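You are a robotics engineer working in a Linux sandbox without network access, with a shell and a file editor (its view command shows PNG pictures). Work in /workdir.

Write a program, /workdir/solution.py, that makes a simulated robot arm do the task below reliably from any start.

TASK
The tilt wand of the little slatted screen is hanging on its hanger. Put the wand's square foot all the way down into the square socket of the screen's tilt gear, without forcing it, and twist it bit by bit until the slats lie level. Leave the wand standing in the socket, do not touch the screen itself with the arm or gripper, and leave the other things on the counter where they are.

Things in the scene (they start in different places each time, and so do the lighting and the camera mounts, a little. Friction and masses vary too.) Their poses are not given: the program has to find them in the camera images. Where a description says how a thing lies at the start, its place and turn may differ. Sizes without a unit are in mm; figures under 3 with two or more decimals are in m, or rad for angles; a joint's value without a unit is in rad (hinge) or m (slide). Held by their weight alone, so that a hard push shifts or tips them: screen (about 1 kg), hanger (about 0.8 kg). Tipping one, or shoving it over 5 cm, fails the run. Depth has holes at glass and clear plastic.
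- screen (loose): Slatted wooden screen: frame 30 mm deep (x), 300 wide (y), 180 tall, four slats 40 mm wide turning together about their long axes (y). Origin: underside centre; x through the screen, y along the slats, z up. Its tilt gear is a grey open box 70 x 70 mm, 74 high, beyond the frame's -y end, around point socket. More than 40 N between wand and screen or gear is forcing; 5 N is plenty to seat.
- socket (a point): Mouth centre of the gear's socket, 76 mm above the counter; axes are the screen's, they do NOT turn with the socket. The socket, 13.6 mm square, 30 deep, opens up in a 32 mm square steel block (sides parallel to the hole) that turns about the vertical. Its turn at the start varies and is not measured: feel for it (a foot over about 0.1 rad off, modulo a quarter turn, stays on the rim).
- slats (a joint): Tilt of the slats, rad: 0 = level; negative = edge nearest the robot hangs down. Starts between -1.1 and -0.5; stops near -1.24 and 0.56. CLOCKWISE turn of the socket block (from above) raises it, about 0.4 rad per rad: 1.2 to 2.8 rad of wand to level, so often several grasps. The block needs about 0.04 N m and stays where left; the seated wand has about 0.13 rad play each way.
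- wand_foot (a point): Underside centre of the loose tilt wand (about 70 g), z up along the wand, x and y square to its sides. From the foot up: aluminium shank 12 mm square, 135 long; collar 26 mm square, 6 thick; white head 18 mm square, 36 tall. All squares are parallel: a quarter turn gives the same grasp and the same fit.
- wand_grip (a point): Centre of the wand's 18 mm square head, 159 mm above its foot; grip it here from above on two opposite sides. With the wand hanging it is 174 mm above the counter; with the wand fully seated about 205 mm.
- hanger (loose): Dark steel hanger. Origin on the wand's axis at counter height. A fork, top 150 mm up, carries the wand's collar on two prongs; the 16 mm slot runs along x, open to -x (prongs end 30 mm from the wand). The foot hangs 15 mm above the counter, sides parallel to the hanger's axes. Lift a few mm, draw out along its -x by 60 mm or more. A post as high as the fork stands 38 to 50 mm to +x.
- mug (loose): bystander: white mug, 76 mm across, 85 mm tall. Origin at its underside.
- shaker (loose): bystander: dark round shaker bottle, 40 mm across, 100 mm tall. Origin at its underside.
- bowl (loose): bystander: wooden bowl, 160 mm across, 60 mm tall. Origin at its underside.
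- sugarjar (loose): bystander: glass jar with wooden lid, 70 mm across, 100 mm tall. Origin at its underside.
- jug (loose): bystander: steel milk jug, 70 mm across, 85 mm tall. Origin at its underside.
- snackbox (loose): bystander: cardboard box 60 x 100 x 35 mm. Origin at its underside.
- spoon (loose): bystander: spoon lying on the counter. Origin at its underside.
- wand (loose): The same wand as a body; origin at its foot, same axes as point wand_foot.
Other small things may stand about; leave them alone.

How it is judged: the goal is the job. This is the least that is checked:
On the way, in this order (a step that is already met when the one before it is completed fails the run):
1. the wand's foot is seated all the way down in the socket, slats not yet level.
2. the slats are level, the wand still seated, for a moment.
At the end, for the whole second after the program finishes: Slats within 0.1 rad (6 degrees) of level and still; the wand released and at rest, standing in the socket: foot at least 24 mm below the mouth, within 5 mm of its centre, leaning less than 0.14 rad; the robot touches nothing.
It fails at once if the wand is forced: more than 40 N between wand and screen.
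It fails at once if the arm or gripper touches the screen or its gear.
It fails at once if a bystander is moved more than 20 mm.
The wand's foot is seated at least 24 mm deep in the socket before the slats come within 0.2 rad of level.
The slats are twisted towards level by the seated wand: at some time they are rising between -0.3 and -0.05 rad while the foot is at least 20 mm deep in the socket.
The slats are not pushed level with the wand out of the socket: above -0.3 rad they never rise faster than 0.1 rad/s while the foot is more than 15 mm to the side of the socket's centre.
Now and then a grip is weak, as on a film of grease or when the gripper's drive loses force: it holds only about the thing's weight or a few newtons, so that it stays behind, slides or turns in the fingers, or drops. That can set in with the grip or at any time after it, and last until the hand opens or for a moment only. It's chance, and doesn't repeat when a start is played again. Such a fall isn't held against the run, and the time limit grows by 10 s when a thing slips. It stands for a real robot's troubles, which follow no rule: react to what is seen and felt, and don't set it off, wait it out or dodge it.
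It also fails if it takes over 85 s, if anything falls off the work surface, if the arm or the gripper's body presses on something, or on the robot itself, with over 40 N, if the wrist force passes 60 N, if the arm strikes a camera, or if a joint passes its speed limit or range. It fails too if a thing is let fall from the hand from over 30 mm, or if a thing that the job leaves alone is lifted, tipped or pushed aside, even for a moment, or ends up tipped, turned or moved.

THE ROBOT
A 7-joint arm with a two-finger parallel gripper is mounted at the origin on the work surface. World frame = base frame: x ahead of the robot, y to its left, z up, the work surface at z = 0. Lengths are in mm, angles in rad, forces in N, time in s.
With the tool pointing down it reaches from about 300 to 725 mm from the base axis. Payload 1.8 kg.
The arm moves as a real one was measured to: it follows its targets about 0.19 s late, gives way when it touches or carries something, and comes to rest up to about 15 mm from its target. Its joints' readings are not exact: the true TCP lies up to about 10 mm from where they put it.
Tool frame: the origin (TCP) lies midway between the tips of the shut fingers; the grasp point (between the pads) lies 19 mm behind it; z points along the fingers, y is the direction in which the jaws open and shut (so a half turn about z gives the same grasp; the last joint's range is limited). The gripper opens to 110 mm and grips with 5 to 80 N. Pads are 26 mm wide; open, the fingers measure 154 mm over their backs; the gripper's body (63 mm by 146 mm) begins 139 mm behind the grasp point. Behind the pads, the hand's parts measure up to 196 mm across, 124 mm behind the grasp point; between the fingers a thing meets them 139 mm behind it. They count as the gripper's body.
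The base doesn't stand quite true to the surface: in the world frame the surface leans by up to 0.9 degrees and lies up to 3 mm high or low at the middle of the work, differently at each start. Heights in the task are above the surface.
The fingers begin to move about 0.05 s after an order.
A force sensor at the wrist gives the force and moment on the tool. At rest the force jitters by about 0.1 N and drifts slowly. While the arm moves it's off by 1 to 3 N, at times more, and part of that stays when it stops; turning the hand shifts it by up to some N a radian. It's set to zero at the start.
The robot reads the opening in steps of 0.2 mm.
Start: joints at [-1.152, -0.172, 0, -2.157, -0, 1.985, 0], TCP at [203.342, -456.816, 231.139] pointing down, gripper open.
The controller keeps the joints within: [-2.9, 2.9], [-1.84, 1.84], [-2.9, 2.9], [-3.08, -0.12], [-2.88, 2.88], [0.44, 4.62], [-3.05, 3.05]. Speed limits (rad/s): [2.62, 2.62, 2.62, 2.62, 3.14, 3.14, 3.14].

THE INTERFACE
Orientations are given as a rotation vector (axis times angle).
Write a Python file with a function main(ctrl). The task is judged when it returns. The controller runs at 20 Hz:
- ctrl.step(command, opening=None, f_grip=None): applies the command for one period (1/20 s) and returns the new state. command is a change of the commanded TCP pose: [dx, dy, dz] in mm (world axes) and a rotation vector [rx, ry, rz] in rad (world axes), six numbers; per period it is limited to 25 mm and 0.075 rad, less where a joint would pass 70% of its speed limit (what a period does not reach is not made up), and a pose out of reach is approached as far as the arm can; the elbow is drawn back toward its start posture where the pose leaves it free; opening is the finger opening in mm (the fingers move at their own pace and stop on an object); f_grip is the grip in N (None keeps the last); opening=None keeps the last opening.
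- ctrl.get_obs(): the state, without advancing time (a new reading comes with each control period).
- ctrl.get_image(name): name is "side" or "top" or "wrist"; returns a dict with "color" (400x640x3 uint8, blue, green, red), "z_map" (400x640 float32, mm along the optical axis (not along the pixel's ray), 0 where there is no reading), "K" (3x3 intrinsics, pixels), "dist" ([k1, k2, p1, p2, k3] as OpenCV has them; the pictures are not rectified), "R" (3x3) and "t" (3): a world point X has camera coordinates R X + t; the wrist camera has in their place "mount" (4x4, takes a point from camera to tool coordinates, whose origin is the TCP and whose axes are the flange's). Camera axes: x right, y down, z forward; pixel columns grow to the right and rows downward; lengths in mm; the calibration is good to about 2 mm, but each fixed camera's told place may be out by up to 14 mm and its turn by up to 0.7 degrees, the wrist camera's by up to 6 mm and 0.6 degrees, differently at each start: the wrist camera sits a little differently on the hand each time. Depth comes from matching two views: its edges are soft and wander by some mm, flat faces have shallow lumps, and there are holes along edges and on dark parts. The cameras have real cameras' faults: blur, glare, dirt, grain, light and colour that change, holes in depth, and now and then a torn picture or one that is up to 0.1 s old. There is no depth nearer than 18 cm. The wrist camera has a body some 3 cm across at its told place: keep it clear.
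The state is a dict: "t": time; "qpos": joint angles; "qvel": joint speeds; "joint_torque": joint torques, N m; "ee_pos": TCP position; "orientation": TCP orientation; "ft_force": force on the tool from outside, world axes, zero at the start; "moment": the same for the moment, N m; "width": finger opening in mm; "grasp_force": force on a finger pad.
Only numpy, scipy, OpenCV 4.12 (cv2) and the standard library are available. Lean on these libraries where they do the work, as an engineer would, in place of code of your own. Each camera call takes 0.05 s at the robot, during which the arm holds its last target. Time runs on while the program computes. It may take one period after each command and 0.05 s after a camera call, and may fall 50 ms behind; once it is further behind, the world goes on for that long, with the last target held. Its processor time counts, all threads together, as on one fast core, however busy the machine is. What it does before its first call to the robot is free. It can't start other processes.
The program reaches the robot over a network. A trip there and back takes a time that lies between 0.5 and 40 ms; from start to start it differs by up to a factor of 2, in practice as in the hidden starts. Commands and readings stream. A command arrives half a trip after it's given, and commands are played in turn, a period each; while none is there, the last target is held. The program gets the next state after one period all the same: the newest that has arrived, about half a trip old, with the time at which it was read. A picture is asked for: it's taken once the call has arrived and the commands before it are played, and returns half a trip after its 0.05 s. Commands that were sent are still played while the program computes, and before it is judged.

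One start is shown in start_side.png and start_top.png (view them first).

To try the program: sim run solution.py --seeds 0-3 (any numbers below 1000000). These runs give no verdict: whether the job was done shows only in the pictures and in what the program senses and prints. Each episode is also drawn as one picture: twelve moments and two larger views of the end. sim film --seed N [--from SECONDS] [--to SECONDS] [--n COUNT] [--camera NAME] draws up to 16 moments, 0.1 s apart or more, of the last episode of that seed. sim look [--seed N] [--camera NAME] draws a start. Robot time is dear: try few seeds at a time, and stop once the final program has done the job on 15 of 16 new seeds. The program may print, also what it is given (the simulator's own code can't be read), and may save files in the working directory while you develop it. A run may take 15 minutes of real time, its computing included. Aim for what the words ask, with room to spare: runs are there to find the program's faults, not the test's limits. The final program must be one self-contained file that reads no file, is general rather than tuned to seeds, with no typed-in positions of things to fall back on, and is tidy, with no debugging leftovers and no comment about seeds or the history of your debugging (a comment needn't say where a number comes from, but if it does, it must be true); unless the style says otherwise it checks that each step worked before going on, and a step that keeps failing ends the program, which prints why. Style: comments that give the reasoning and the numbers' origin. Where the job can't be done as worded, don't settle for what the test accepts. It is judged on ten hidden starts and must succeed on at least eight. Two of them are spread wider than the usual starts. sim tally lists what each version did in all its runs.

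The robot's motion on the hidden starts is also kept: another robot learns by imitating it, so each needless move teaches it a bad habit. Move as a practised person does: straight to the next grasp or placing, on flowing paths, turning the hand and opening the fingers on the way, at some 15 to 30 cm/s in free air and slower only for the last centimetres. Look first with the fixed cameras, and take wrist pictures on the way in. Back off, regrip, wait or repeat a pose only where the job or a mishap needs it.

View /workdir/start_side.png

View /workdir/start_top.png

```bash
cd /workdir; ls -la; sim --help; sim run --help; sim look --help; sim film --help; nproc; python3 -V
```

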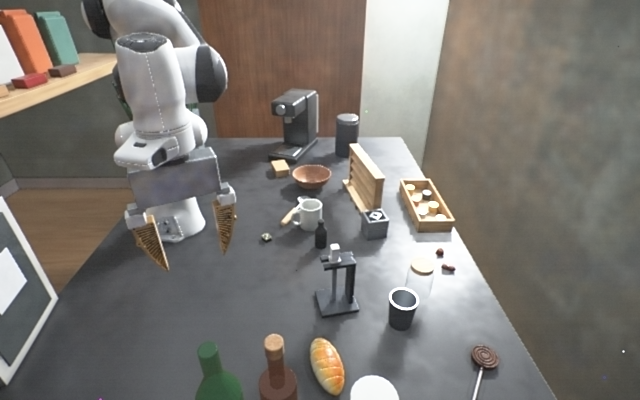

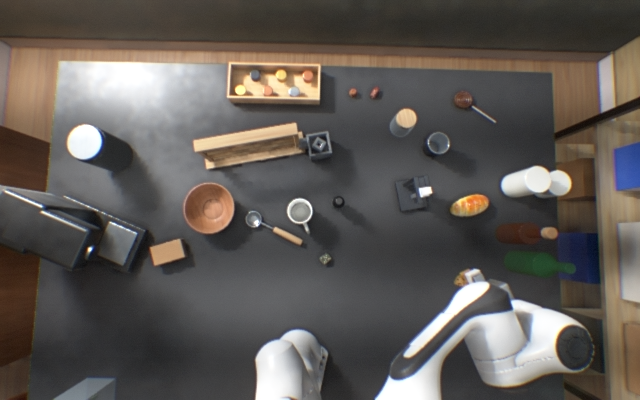

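```text
total 624
drwxr-xr-x  3 agent agent   4096 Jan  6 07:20 .
drwxr-xr-x 23 root  root    4096 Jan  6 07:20 ..
drwxr-xr-x  2 agent agent   4096 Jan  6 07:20 pics
-rw-r--r--  1 agent agent 295724 Jan  1  1970 start_side.png
-rw-r--r--  1 agent agent 324027 Jan  1  1970 start_top.png
usage: sim [-h] {run,look,film,tally} ...

positional arguments:
  {run,look,film,tally}

options:
  -h, --help            show this help message and exit
usage: sim run [-h] [--seeds SEEDS] [--film] program

positional arguments:
  program

options:
  -h, --help     show this help message and exit
  --seeds SEEDS
  --film
usage: sim look [-h] [--seed SEED] [--camera CAMERA]

options:
  -h, --help       show this help message and exit
  --seed SEED
  --camera CAMERA
usage: sim film [-h] [--seed SEED] [--from START] [--to STOP] [--n N]
                [--camera CAMERA]

options:
  -h, --help       show this help message and exit
  --seed SEED
  --from START
  --to STOP
  --n N
  --camera CAMERA
4
Python 3.13.15
```

```bash
cd /workdir; mkdir -p data; for s in 0 1 2 3; do sim look --seed $s --camera top; done; ls pics; sim tally; python3 -c "import matplotlib; print('mpl')"; pip list 2>/dev/null
```

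```text
picture: /workdir/pics/look_1.png
picture: /workdir/pics/look_2.png
picture: /workdir/pics/look_3.png
picture: /workdir/pics/look_4.png
look_1.png
look_2.png
look_3.png
look_4.png
no runs yet
Traceback (most recent call last):
  File "<string>", line 1, in <module>
    import matplotlib; print('mpl')
    ^^^^^^^^^^^^^^^^^
ModuleNotFoundError: No module named 'matplotlib'
```

```bash
cd /workdir; cat > collect.py <<'E'
import numpy as np, pickle, time, os
def main(ctrl):
    d={}
    for n in ("top","side","wrist"):
        d[n]=ctrl.get_image(n)
    d['top2']=ctrl.get_image('top'); d['side2']=ctrl.get_image('side')
    d['obs']=ctrl.get_obs()
    tag=int(abs(d['top']['t'][0]*1000))%100000
    pickle.dump(d,open(f'/workdir/data/s_{time.time():.3f}.pkl','wb'))
    print(d['obs'])
    for n in ("top","side","wrist"):
        print(n,{k:v for k,v in d[n].items() if k not in('color','z_map')})
E
sim run collect.py --seeds 0-7; ls data pics
```

```text
seed 0: ran (1.69 s)
  peaks (forces smoothed over 0.04 s; joint_speed as a share of its limit): {'wrist_N': 0.05, 'joint_speed': 0.0}
  printed:
    {'t': 0.3833, 'qpos': array([-1.15198509e+00, -1.71853872e-01,  6.21390058e-05, -2.15619129e+00,
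           -9.07829354e-06,  1.98519066e+00,  4.55269259e-06]), 'qvel': array([ 0.0008535 , -0.00027411, -0.00056674, -0.00017592,  0.00012552,
            0.00051502, -0.00022718]), 'joint_torque': array([-9.75053056e-02, -2.68790039e+01, -2.31096963e-01,  2.50630353e+01,
            7.56194944e-01,  2.71276815e+00,  9.01301581e-03]), 'ee_pos': array([ 203.49463434, -457.07348409,  231.46205305]), 'orientation': array([ 2.63435169e+00, -1.71078196e+00,  1.10767062e-03]), 'ft_force': array([ 0.02781268, -0.19022205, -0.05644558]), 'moment': array([ 0.00760653, -0.00036707,  0.0103999 ]), 'grasp_force': 0.0, 'width': 110.40899999999999}
    top {'K': array([[391.31,   0.  , 316.67],
           [  0.  , 390.74, 197.13],
           [  0.  ,   0.  ,   1.  ]]), 'dist': array([-0.05383,  0.0624 ,  0.00013,  0.00065, -0.02057]), 'R': array([[-0.01302181, -0.99989025, -0.00706603],
           [-0.99270465,  0.0137747 , -0.11978205],
           [ 0.11986624,  0.0054547 , -0.99277507]]), 't': array([ -37.86719792,  509.27394998, 1232.08600668])}
    side {'K': array([[354.9,   0. , 319.5],
           [  0. , 354.9, 199.5],
           [  0. ,   0. ,   1. ]]), 'dist': array([-0.05,  0.06,  0.  ,  0.  ,  0.  ]), 'R': array([[ 0.99863268, -0.05225428,  0.00150311],
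           [-0.02466483, -0.49633211, -0.86778228],
           [ 0.04609138,  0.86655867, -0.49694231]]), 't': array([-494.19182351,   98.0492492 , 1215.13716799])}
    wrist {'K': array([[393.75,   0.  , 322.88],
           [  0.  , 393.2 , 201.4 ],
           [  0.  ,   0.  ,   1.  ]]), 'dist': array([-0.05506,  0.06144, -0.00035,  0.00123, -0.02112]), 'mount': array([[-1.21874969e-04, -9.80043566e-01, -1.98782783e-01,
             6.52978289e+01],
           [ 9.99999878e-01, -2.44764466e-05, -4.92431835e-04,
             2.47289666e+01],
           [ 4.77739155e-04, -1.98782818e-01,  9.80043449e-01,
            -2.21971694e+02],
           [ 0.00000000e+00,  0.00000000e+00,  0.00000000e+00,
             1.00000000e+00]])}
seed 1: ran (1.68 s)
  peaks (forces smoothed over 0.04 s; joint_speed as a share of its limit): {'wrist_N': 0.1, 'joint_speed': 0.0}
  printed:
    {'t': 0.375, 'qpos': array([-1.15199992e+00, -1.71854000e-01,  2.85174790e-05, -2.15618834e+00,
            4.69460515e-06,  1.98517880e+00,  1.13130650e-05]), 'qvel': array([ 6.06838524e-05, -1.14876304e-04,  2.89331196e-04, -2.82644381e-04,
           -4.23567896e-04, -1.81390875e-04,  4.49351818e-04]), 'joint_torque': array([  0.32472171, -26.94460179,   0.22486954,  25.06252648,
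             0.74108972,   2.61775688,   0.02734018]), 'ee_pos': array([ 203.47565302, -457.07880645,  231.4624655 ]), 'orientation': array([ 2.63431706e+00, -1.71087231e+00,  1.11179935e-03]), 'ft_force': array([-0.17934465,  0.04306482, -0.04024061]), 'moment': array([ 0.00430754,  0.00910544, -0.00521498]), 'grasp_force': 0.0, 'width': 110.40899999999999}
    top {'K': array([[391.31,   0.  , 316.67],
           [  0.  , 390.74, 197.13],
           [  0.  ,   0.  ,   1.  ]]), 'dist': array([-0.05383,  0.0624 ,  0.00013,  0.00065, -0.02057]), 'R': array([[-0.01985659, -0.99977392, -0.00760472],
           [-0.99288123,  0.02061201, -0.11731158],
           [ 0.1174418 ,  0.00522117, -0.99306604]]), 't': array([  -9.47995932,  496.07837863, 1248.26914524])}
    side {'K': array([[354.9,   0. , 319.5],
           [  0. , 354.9, 199.5],
           [  0. ,   0. ,   1. ]]), 'dist': array([-0.05,  0.06,  0.  ,  0.  ,  0.  ]), 'R': array([[ 0.99653466, -0.07326157, -0.0393879 ],
           [-0.07174073, -0.51738587, -0.85273978],
           [ 0.04209431,  0.85261047, -0.52084879]]), 't': array([-492.79815532,  116.50199531, 1213.26745691])}
    wrist {'K': array([[393.75,   0.  , 322.88],
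           [  0.  , 393.2 , 201.4 ],
           [  0.  ,   0.  ,   1.  ]]), 'dist': array([-0.05506,  0.06144, -0.00035,  0.00123, -0.02112]), 'mount': array([[-1.21874969e-04, -9.80043566e-01, -1.98782783e-01,
             6.52974768e+01],
           [ 9.99999878e-01, -2.44764466e-05, -4.92431835e-04,
             2.47330415e+01],
           [ 4.77739155e-04, -1.98782818e-01,  9.80043449e-01,
            -2.21970349e+02],
           [ 0.00000000e+00,  0.00000000e+00,  0.00000000e+00,
             1.00000000e+00]])}
seed 2: ran (1.72 s)
  peaks (forces smoothed over 0.04 s; joint_speed as a share of its limit): {'wrist_N': 0.11, 'joint_speed': 0.0}
  printed:
    {'t': 0.4, 'qpos': array([-1.15198963e+00, -1.71863915e-01,  6.71222120e-05, -2.15618375e+00,
            1.16807017e-06,  1.98519238e+00,  1.06404214e-05]), 'qvel': array([-6.91492813e-05,  1.01660353e-04, -3.59117713e-04, -2.18617270e-04,
           -2.90329455e-04, -4.33064257e-04,  2.77726580e-04]), 'joint_torque': array([-2.45845003e-01, -2.67970207e+01, -3.68551502e-01,  2.50138421e+01,
            7.44793760e-01,  2.60820609e+00,  6.71531096e-03]), 'ee_pos': array([ 203.49934686, -457.07668124,  231.47079656]), 'orientation': array([ 2.63434045e+00, -1.71079308e+00,  1.14038954e-03]), 'ft_force': array([ 0.18504016, -0.09383498,  0.11375392]), 'moment': array([-0.00505719, -0.0008826 , -0.00557201]), 'grasp_force': 0.0, 'width': 110.40899999999999}
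    top {'K': array([[391.31,   0.  , 316.67],
           [  0.  , 390.74, 197.13],
           [  0.  ,   0.  ,   1.  ]]), 'dist': array([-0.05383,  0.0624 ,  0.00013,  0.00065, -0.02057]), 'R': array([[ 0.01317044, -0.99981851,  0.01376522],
           [-0.99125631, -0.01486275, -0.13111071],
           [ 0.1312915 , -0.01191807, -0.99127216]]), 't': array([ -50.34745954,  512.8883969 , 1252.42871441])}
    side {'K': array([[354.9,   0. , 319.5],
           [  0. , 354.9, 199.5],
           [  0. ,   0. ,   1. ]]), 'dist': array([-0.05,  0.06,  0.  ,  0.  ,  0.  ]), 'R': array([[ 0.99772092, -0.06500168,  0.01810364],
           [-0.01893126, -0.52718448, -0.84953995],
           [ 0.06476548,  0.84726106, -0.52721355]]), 't': array([-513.82759897,   90.23500963, 1208.30028252])}
    wrist {'K': array([[393.75,   0.  , 322.88],
           [  0.  , 393.2 , 201.4 ],
           [  0.  ,   0.  ,   1.  ]]), 'dist': array([-0.05506,  0.06144, -0.00035,  0.00123, -0.02112]), 'mount': array([[-1.21874969e-04, -9.80043566e-01, -1.98782783e-01,
             6.53009970e+01],
           [ 9.99999878e-01, -2.44764466e-05, -4.92431835e-04,
             2.47384205e+01],
           [ 4.77739155e-04, -1.98782818e-01,  9.80043449e-01,
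            -2.21969309e+02],
           [ 0.00000000e+00,  0.00000000e+00,  0.00000000e+00,
             1.00000000e+00]])}
seed 3: ran (1.75 s)
  peaks (forces smoothed over 0.04 s; joint_speed as a share of its limit): {'wrist_N': 0.05, 'joint_speed': 0.0}
  printed:
    {'t': 0.4333, 'qpos': array([-1.15199191e+00, -1.71877810e-01,  1.25906074e-04, -2.15619855e+00,
            5.81764876e-06,  1.98517321e+00, -2.81219450e-06]), 'qvel': array([ 7.48428884e-04,  8.75333620e-05,  3.60111196e-05,  2.88563150e-04,
           -4.97417389e-04,  3.81268325e-04, -1.72772689e-04]), 'joint_torque': array([-4.03964532e-01, -2.71273653e+01, -7.11524791e-01,  2.50015084e+01,
            7.26968098e-01,  2.63334529e+00, -9.84650928e-04]), 'ee_pos': array([ 203.52033318, -457.05465481,  231.46905348]), 'orientation': array([ 2.63440307e+00, -1.71070786e+00,  1.10899872e-03]), 'ft_force': array([-0.29777977, -0.024809  ,  0.06978543]), 'moment': array([-0.00835642, -0.00654907, -0.01278475]), 'grasp_force': 0.0, 'width': 110.40899999999999}
    top {'K': array([[391.31,   0.  , 316.67],
           [  0.  , 390.74, 197.13],
           [  0.  ,   0.  ,   1.  ]]), 'dist': array([-0.05383,  0.0624 ,  0.00013,  0.00065, -0.02057]), 'R': array([[ 0.02370496, -0.99969369, -0.00711315],
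           [-0.99361341, -0.02277443, -0.11051571],
           [ 0.11031986,  0.00968749, -0.99384892]]), 't': array([ -34.88462816,  481.9634473 , 1259.85864141])}
    side {'K': array([[354.9,   0. , 319.5],
           [  0. , 354.9, 199.5],
           [  0. ,   0. ,   1. ]]), 'dist': array([-0.05,  0.06,  0.  ,  0.  ,  0.  ]), 'R': array([[ 0.9976109 , -0.06402976,  0.02593592],
           [-0.01059977, -0.51285635, -0.858409  ],
           [ 0.06826513,  0.85608327, -0.51230978]]), 't': array([-489.4974228 ,   87.79532345, 1179.22836558])}
    wrist {'K': array([[393.75,   0.  , 322.88],
           [  0.  , 393.2 , 201.4 ],
           [  0.  ,   0.  ,   1.  ]]), 'dist': array([-0.05506,  0.06144, -0.00035,  0.00123, -0.02112]), 'mount': array([[-1.21874969e-04, -9.80043566e-01, -1.98782783e-01,
             6.52978475e+01],
           [ 9.99999878e-01, -2.44764466e-05, -4.92431835e-04,
             2.47317201e+01],
           [ 4.77739155e-04, -1.98782818e-01,  9.80043449e-01,
            -2.21970838e+02],
           [ 0.00000000e+00,  0.00000000e+00,  0.00000000e+00,
             1.00000000e+00]])}
seed 4: ran (1.68 s)
  peaks (forces smoothed over 0.04 s; joint_speed as a share of its limit): {'wrist_N': 0.06, 'joint_speed': 0.0}
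  printed:
    {'t': 0.375, 'qpos': array([-1.15198981e+00, -1.71847298e-01,  2.04088363e-05, -2.15618629e+00,
           -2.14498429e-06,  1.98518855e+00,  1.05906995e-05]), 'qvel': array([ 5.91284651e-04,  5.01930757e-04, -7.57615816e-05, -2.04679984e-04,
           -2.61177978e-04, -4.01878014e-04, -5.68632903e-05]), 'joint_torque': array([ 2.71504786e-01, -2.70523733e+01,  1.59367523e-01,  2.50157111e+01,
            7.66969500e-01,  2.61497426e+00, -6.40102878e-03]), 'ee_pos': array([ 203.47644049, -457.08238817,  231.46094497]), 'orientation': array([ 2.63431608e+00, -1.71086121e+00,  1.11435029e-03]), 'ft_force': array([-0.07016   , -0.08281975,  0.08912969]), 'moment': array([ 0.00273119,  0.0003074 , -0.01756727]), 'grasp_force': 0.0, 'width': 110.40899999999999}
    top {'K': array([[391.31,   0.  , 316.67],
           [  0.  , 390.74, 197.13],
           [  0.  ,   0.  ,   1.  ]]), 'dist': array([-0.05383,  0.0624 ,  0.00013,  0.00065, -0.02057]), 'R': array([[ 0.00653443, -0.99989996, -0.01254516],
           [-0.99238244, -0.00494089, -0.12309621],
           [ 0.12302191,  0.01325396, -0.99231544]]), 't': array([ -24.04648942,  501.0318724 , 1248.45266528])}
    side {'K': array([[354.9,   0. , 319.5],
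           [  0. , 354.9, 199.5],
           [  0. ,   0. ,   1. ]]), 'dist': array([-0.05,  0.06,  0.  ,  0.  ,  0.  ]), 'R': array([[ 0.99987471, -0.01057408, -0.01177937],
           [-0.01554886, -0.51665464, -0.8560527 ],
           [ 0.0029661 ,  0.8561286 , -0.51675432]]), 't': array([-463.54727151,   96.51478612, 1265.91549102])}
    wrist {'K': array([[393.75,   0.  , 322.88],
           [  0.  , 393.2 , 201.4 ],
           [  0.  ,   0.  ,   1.  ]]), 'dist': array([-0.05506,  0.06144, -0.00035,  0.00123, -0.02112]), 'mount': array([[-1.21874969e-04, -9.80043566e-01, -1.98782783e-01,
             6.52966369e+01],
           [ 9.99999878e-01, -2.44764466e-05, -4.92431835e-04,
             2.47330050e+01],
           [ 4.77739155e-04, -1.98782818e-01,  9.80043449e-01,
            -2.21970194e+02],
           [ 0.00000000e+00,  0.00000000e+00,  0.00000000e+00,
             1.00000000e+00]])}
seed 5: ran (1.75 s)
  peaks (forces smoothed over 0.04 s; joint_speed as a share of its limit): {'wrist_N': 0.05, 'joint_speed': 0.0}
  printed:
    {'t': 0.4333, 'qpos': array([-1.15200242e+00, -1.71854324e-01,  7.30490744e-05, -2.15618544e+00,
            7.80427035e-06,  1.98521223e+00,  1.78596553e-06]), 'qvel': array([-3.87292863e-05,  4.07525433e-05, -2.35963519e-04,  7.86077247e-05,
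           -1.78556501e-04, -3.61684488e-04, -1.21009989e-04]), 'joint_torque': array([-1.17947492e-01, -2.67216858e+01, -3.70853420e-01,  2.51061168e+01,
            7.47490785e-01,  2.67693976e+00, -1.66664829e-02]), 'ee_pos': array([ 203.49991489, -457.08213895,  231.46695243]), 'orientation': array([ 2.63433944e+00, -1.71079386e+00,  1.15600022e-03]), 'ft_force': array([-0.10513228,  0.06806756, -0.03515364]), 'moment': array([-0.00560867,  0.00706391,  0.00846812]), 'grasp_force': 0.0, 'width': 110.40899999999999}
    top {'K': array([[391.31,   0.  , 316.67],
           [  0.  , 390.74, 197.13],
           [  0.  ,   0.  ,   1.  ]]), 'dist': array([-0.05383,  0.0624 ,  0.00013,  0.00065, -0.02057]), 'R': array([[-0.02151563, -0.99976109,  0.0038513 ],
           [-0.99288425,  0.02091603, -0.11723216],
           [ 0.1171236 , -0.00634622, -0.99309707]]), 't': array([ -32.16265174,  493.05081384, 1235.80506063])}
    side {'K': array([[354.9,   0. , 319.5],
           [  0. , 354.9, 199.5],
           [  0. ,   0. ,   1. ]]), 'dist': array([-0.05,  0.06,  0.  ,  0.  ,  0.  ]), 'R': array([[ 0.99703464, -0.07368685, -0.02218493],
           [-0.05547289, -0.48839804, -0.87085596],
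           [ 0.05333555,  0.86950423, -0.49103739]]), 't': array([-476.90464359,  138.7033625 , 1215.34667766])}
    wrist {'K': array([[393.75,   0.  , 322.88],
           [  0.  , 393.2 , 201.4 ],
           [  0.  ,   0.  ,   1.  ]]), 'dist': array([-0.05506,  0.06144, -0.00035,  0.00123, -0.02112]), 'mount': array([[-1.21874969e-04, -9.80043566e-01, -1.98782783e-01,
             6.53010942e+01],
           [ 9.99999878e-01, -2.44764466e-05, -4.92431835e-04,
             2.47358176e+01],
           [ 4.77739155e-04, -1.98782818e-01,  9.80043449e-01,
            -2.21970168e+02],
           [ 0.00000000e+00,  0.00000000e+00,  0.00000000e+00,
             1.00000000e+00]])}
seed 6: ran (1.73 s)
  peaks (forces smoothed over 0.04 s; joint_speed as a share of its limit): {'wrist_N': 0.08, 'joint_speed': 0.0}
  printed:
    {'t': 0.4167, 'qpos': array([-1.15199559e+00, -1.71841192e-01,  1.66549745e-05, -2.15618126e+00,
           -3.31288537e-06,  1.98518332e+00,  8.42995667e-06]), 'qvel': array([ 4.66296411e-05, -3.43209651e-04, -2.78079067e-04,  1.37834512e-04,
           -6.82487821e-05,  6.04622107e-04,  1.42235029e-04]), 'joint_torque': array([ 2.42645436e-01, -2.68409661e+01,  8.83225055e-02,  2.50991509e+01,
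            7.74027483e-01,  2.59053892e+00, -2.42365102e-03]), 'ee_pos': array([ 203.47174418, -457.0841539 ,  231.45980592]), 'orientation': array([ 2.63431281e+00, -1.71087190e+00,  1.10566410e-03]), 'ft_force': array([-0.1669275 ,  0.28829596, -0.00220792]), 'moment': array([ 0.01688514, -0.00022381, -0.00033409]), 'grasp_force': 0.0, 'width': 110.40899999999999}
    top {'K': array([[391.31,   0.  , 316.67],
           [  0.  , 390.74, 197.13],
           [  0.  ,   0.  ,   1.  ]]), 'dist': array([-0.05383,  0.0624 ,  0.00013,  0.00065, -0.02057]), 'R': array([[ 0.01587887, -0.99986418,  0.00441432],
           [-0.99514591, -0.01623247, -0.09706243],
           [ 0.09712091, -0.00285165, -0.99526851]]), 't': array([ -57.21247759,  504.60153726, 1254.34517533])}
    side {'K': array([[354.9,   0. , 319.5],
           [  0. , 354.9, 199.5],
           [  0. ,   0. ,   1. ]]), 'dist': array([-0.05,  0.06,  0.  ,  0.  ,  0.  ]), 'R': array([[ 0.99934293, -0.02912936,  0.02156831],
           [ 0.00409676, -0.50047475, -0.86574144],
           [ 0.03601289,  0.86526094, -0.50002657]]), 't': array([-489.06256837,  107.78417485, 1222.57651002])}
    wrist {'K': array([[393.75,   0.  , 322.88],
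           [  0.  , 393.2 , 201.4 ],
           [  0.  ,   0.  ,   1.  ]]), 'dist': array([-0.05506,  0.06144, -0.00035,  0.00123, -0.02112]), 'mount': array([[-1.21874969e-04, -9.80043566e-01, -1.98782783e-01,
             6.52971416e+01],
           [ 9.99999878e-01, -2.44764466e-05, -4.92431835e-04,
             2.47324505e+01],
           [ 4.77739155e-04, -1.98782818e-01,  9.80043449e-01,
            -2.21970469e+02],
           [ 0.00000000e+00,  0.00000000e+00,  0.00000000e+00,
             1.00000000e+00]])}
seed 7: ran (1.75 s)
  peaks (forces smoothed over 0.04 s; joint_speed as a share of its limit): {'wrist_N': 0.09, 'joint_speed': 0.0}
  printed:
    {'t': 0.4333, 'qpos': array([-1.15198359e+00, -1.71850443e-01,  1.04267302e-04, -2.15618164e+00,
            6.48977148e-06,  1.98519674e+00,  1.07665867e-05]), 'qvel': array([ 4.87735959e-04, -3.01825971e-04,  1.17084617e-04, -5.95659152e-04,
            8.26740989e-06, -3.14619794e-04, -5.03570511e-05]), 'joint_torque': array([ -0.28229287, -26.84423334,  -0.56091354,  25.06370559,
             0.7271313 ,   2.60626272,  -0.03353223]), 'ee_pos': array([ 203.52005274, -457.06861168,  231.46543945]), 'orientation': array([ 2.63437717e+00, -1.71074131e+00,  1.12991434e-03]), 'ft_force': array([-0.24367634,  0.03691487, -0.18485445]), 'moment': array([0.00311905, 0.00070758, 0.00363962]), 'grasp_force': 0.0, 'width': 110.40899999999999}
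    top {'K': array([[391.31,   0.  , 316.67],
           [  0.  , 390.74, 197.13],
           [  0.  ,   0.  ,   1.  ]]), 'dist': array([-0.05383,  0.0624 ,  0.00013,  0.00065, -0.02057]), 'R': array([[ 0.03349705, -0.99914508, -0.02422914],
           [-0.9886104 , -0.02956544, -0.14756478],
           [ 0.14672228,  0.02889616, -0.98875557]]), 't': array([ -36.01130714,  499.3596357 , 1223.11110485])}
    side {'K': array([[354.9,   0. , 319.5],
           [  0. , 354.9, 199.5],
           [  0. ,   0. ,   1. ]]), 'dist': array([-0.05,  0.06,  0.  ,  0.  ,  0.  ]), 'R': array([[ 0.99781341, -0.06303448, -0.01987577],
           [-0.04911935, -0.50601554, -0.86112459],
           [ 0.04422309,  0.86021795, -0.50800531]]), 't': array([-464.42798374,  108.60121365, 1230.55795738])}
    wrist {'K': array([[393.75,   0.  , 322.88],
           [  0.  , 393.2 , 201.4 ],
           [  0.  ,   0.  ,   1.  ]]), 'dist': array([-0.05506,  0.06144, -0.00035,  0.00123, -0.02112]), 'mount': array([[-1.21874969e-04, -9.80043566e-01, -1.98782783e-01,
             6.52945026e+01],
           [ 9.99999878e-01, -2.44764466e-05, -4.92431835e-04,
             2.47356813e+01],
           [ 4.77739155e-04, -1.98782818e-01,  9.80043449e-01,
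            -2.21968913e+02],
           [ 0.00000000e+00,  0.00000000e+00,  0.00000000e+00,
             1.00000000e+00]])}
8 run
data:
s_1799220067.503.pkl
s_1799220067.774.pkl
s_1799220067.904.pkl
s_1799220068.040.pkl
s_1799220074.826.pkl
s_1799220075.094.pkl
s_1799220075.357.pkl
s_1799220075.419.pkl

pics:
look_1.png
look_2.png
look_3.png
look_4.png
```

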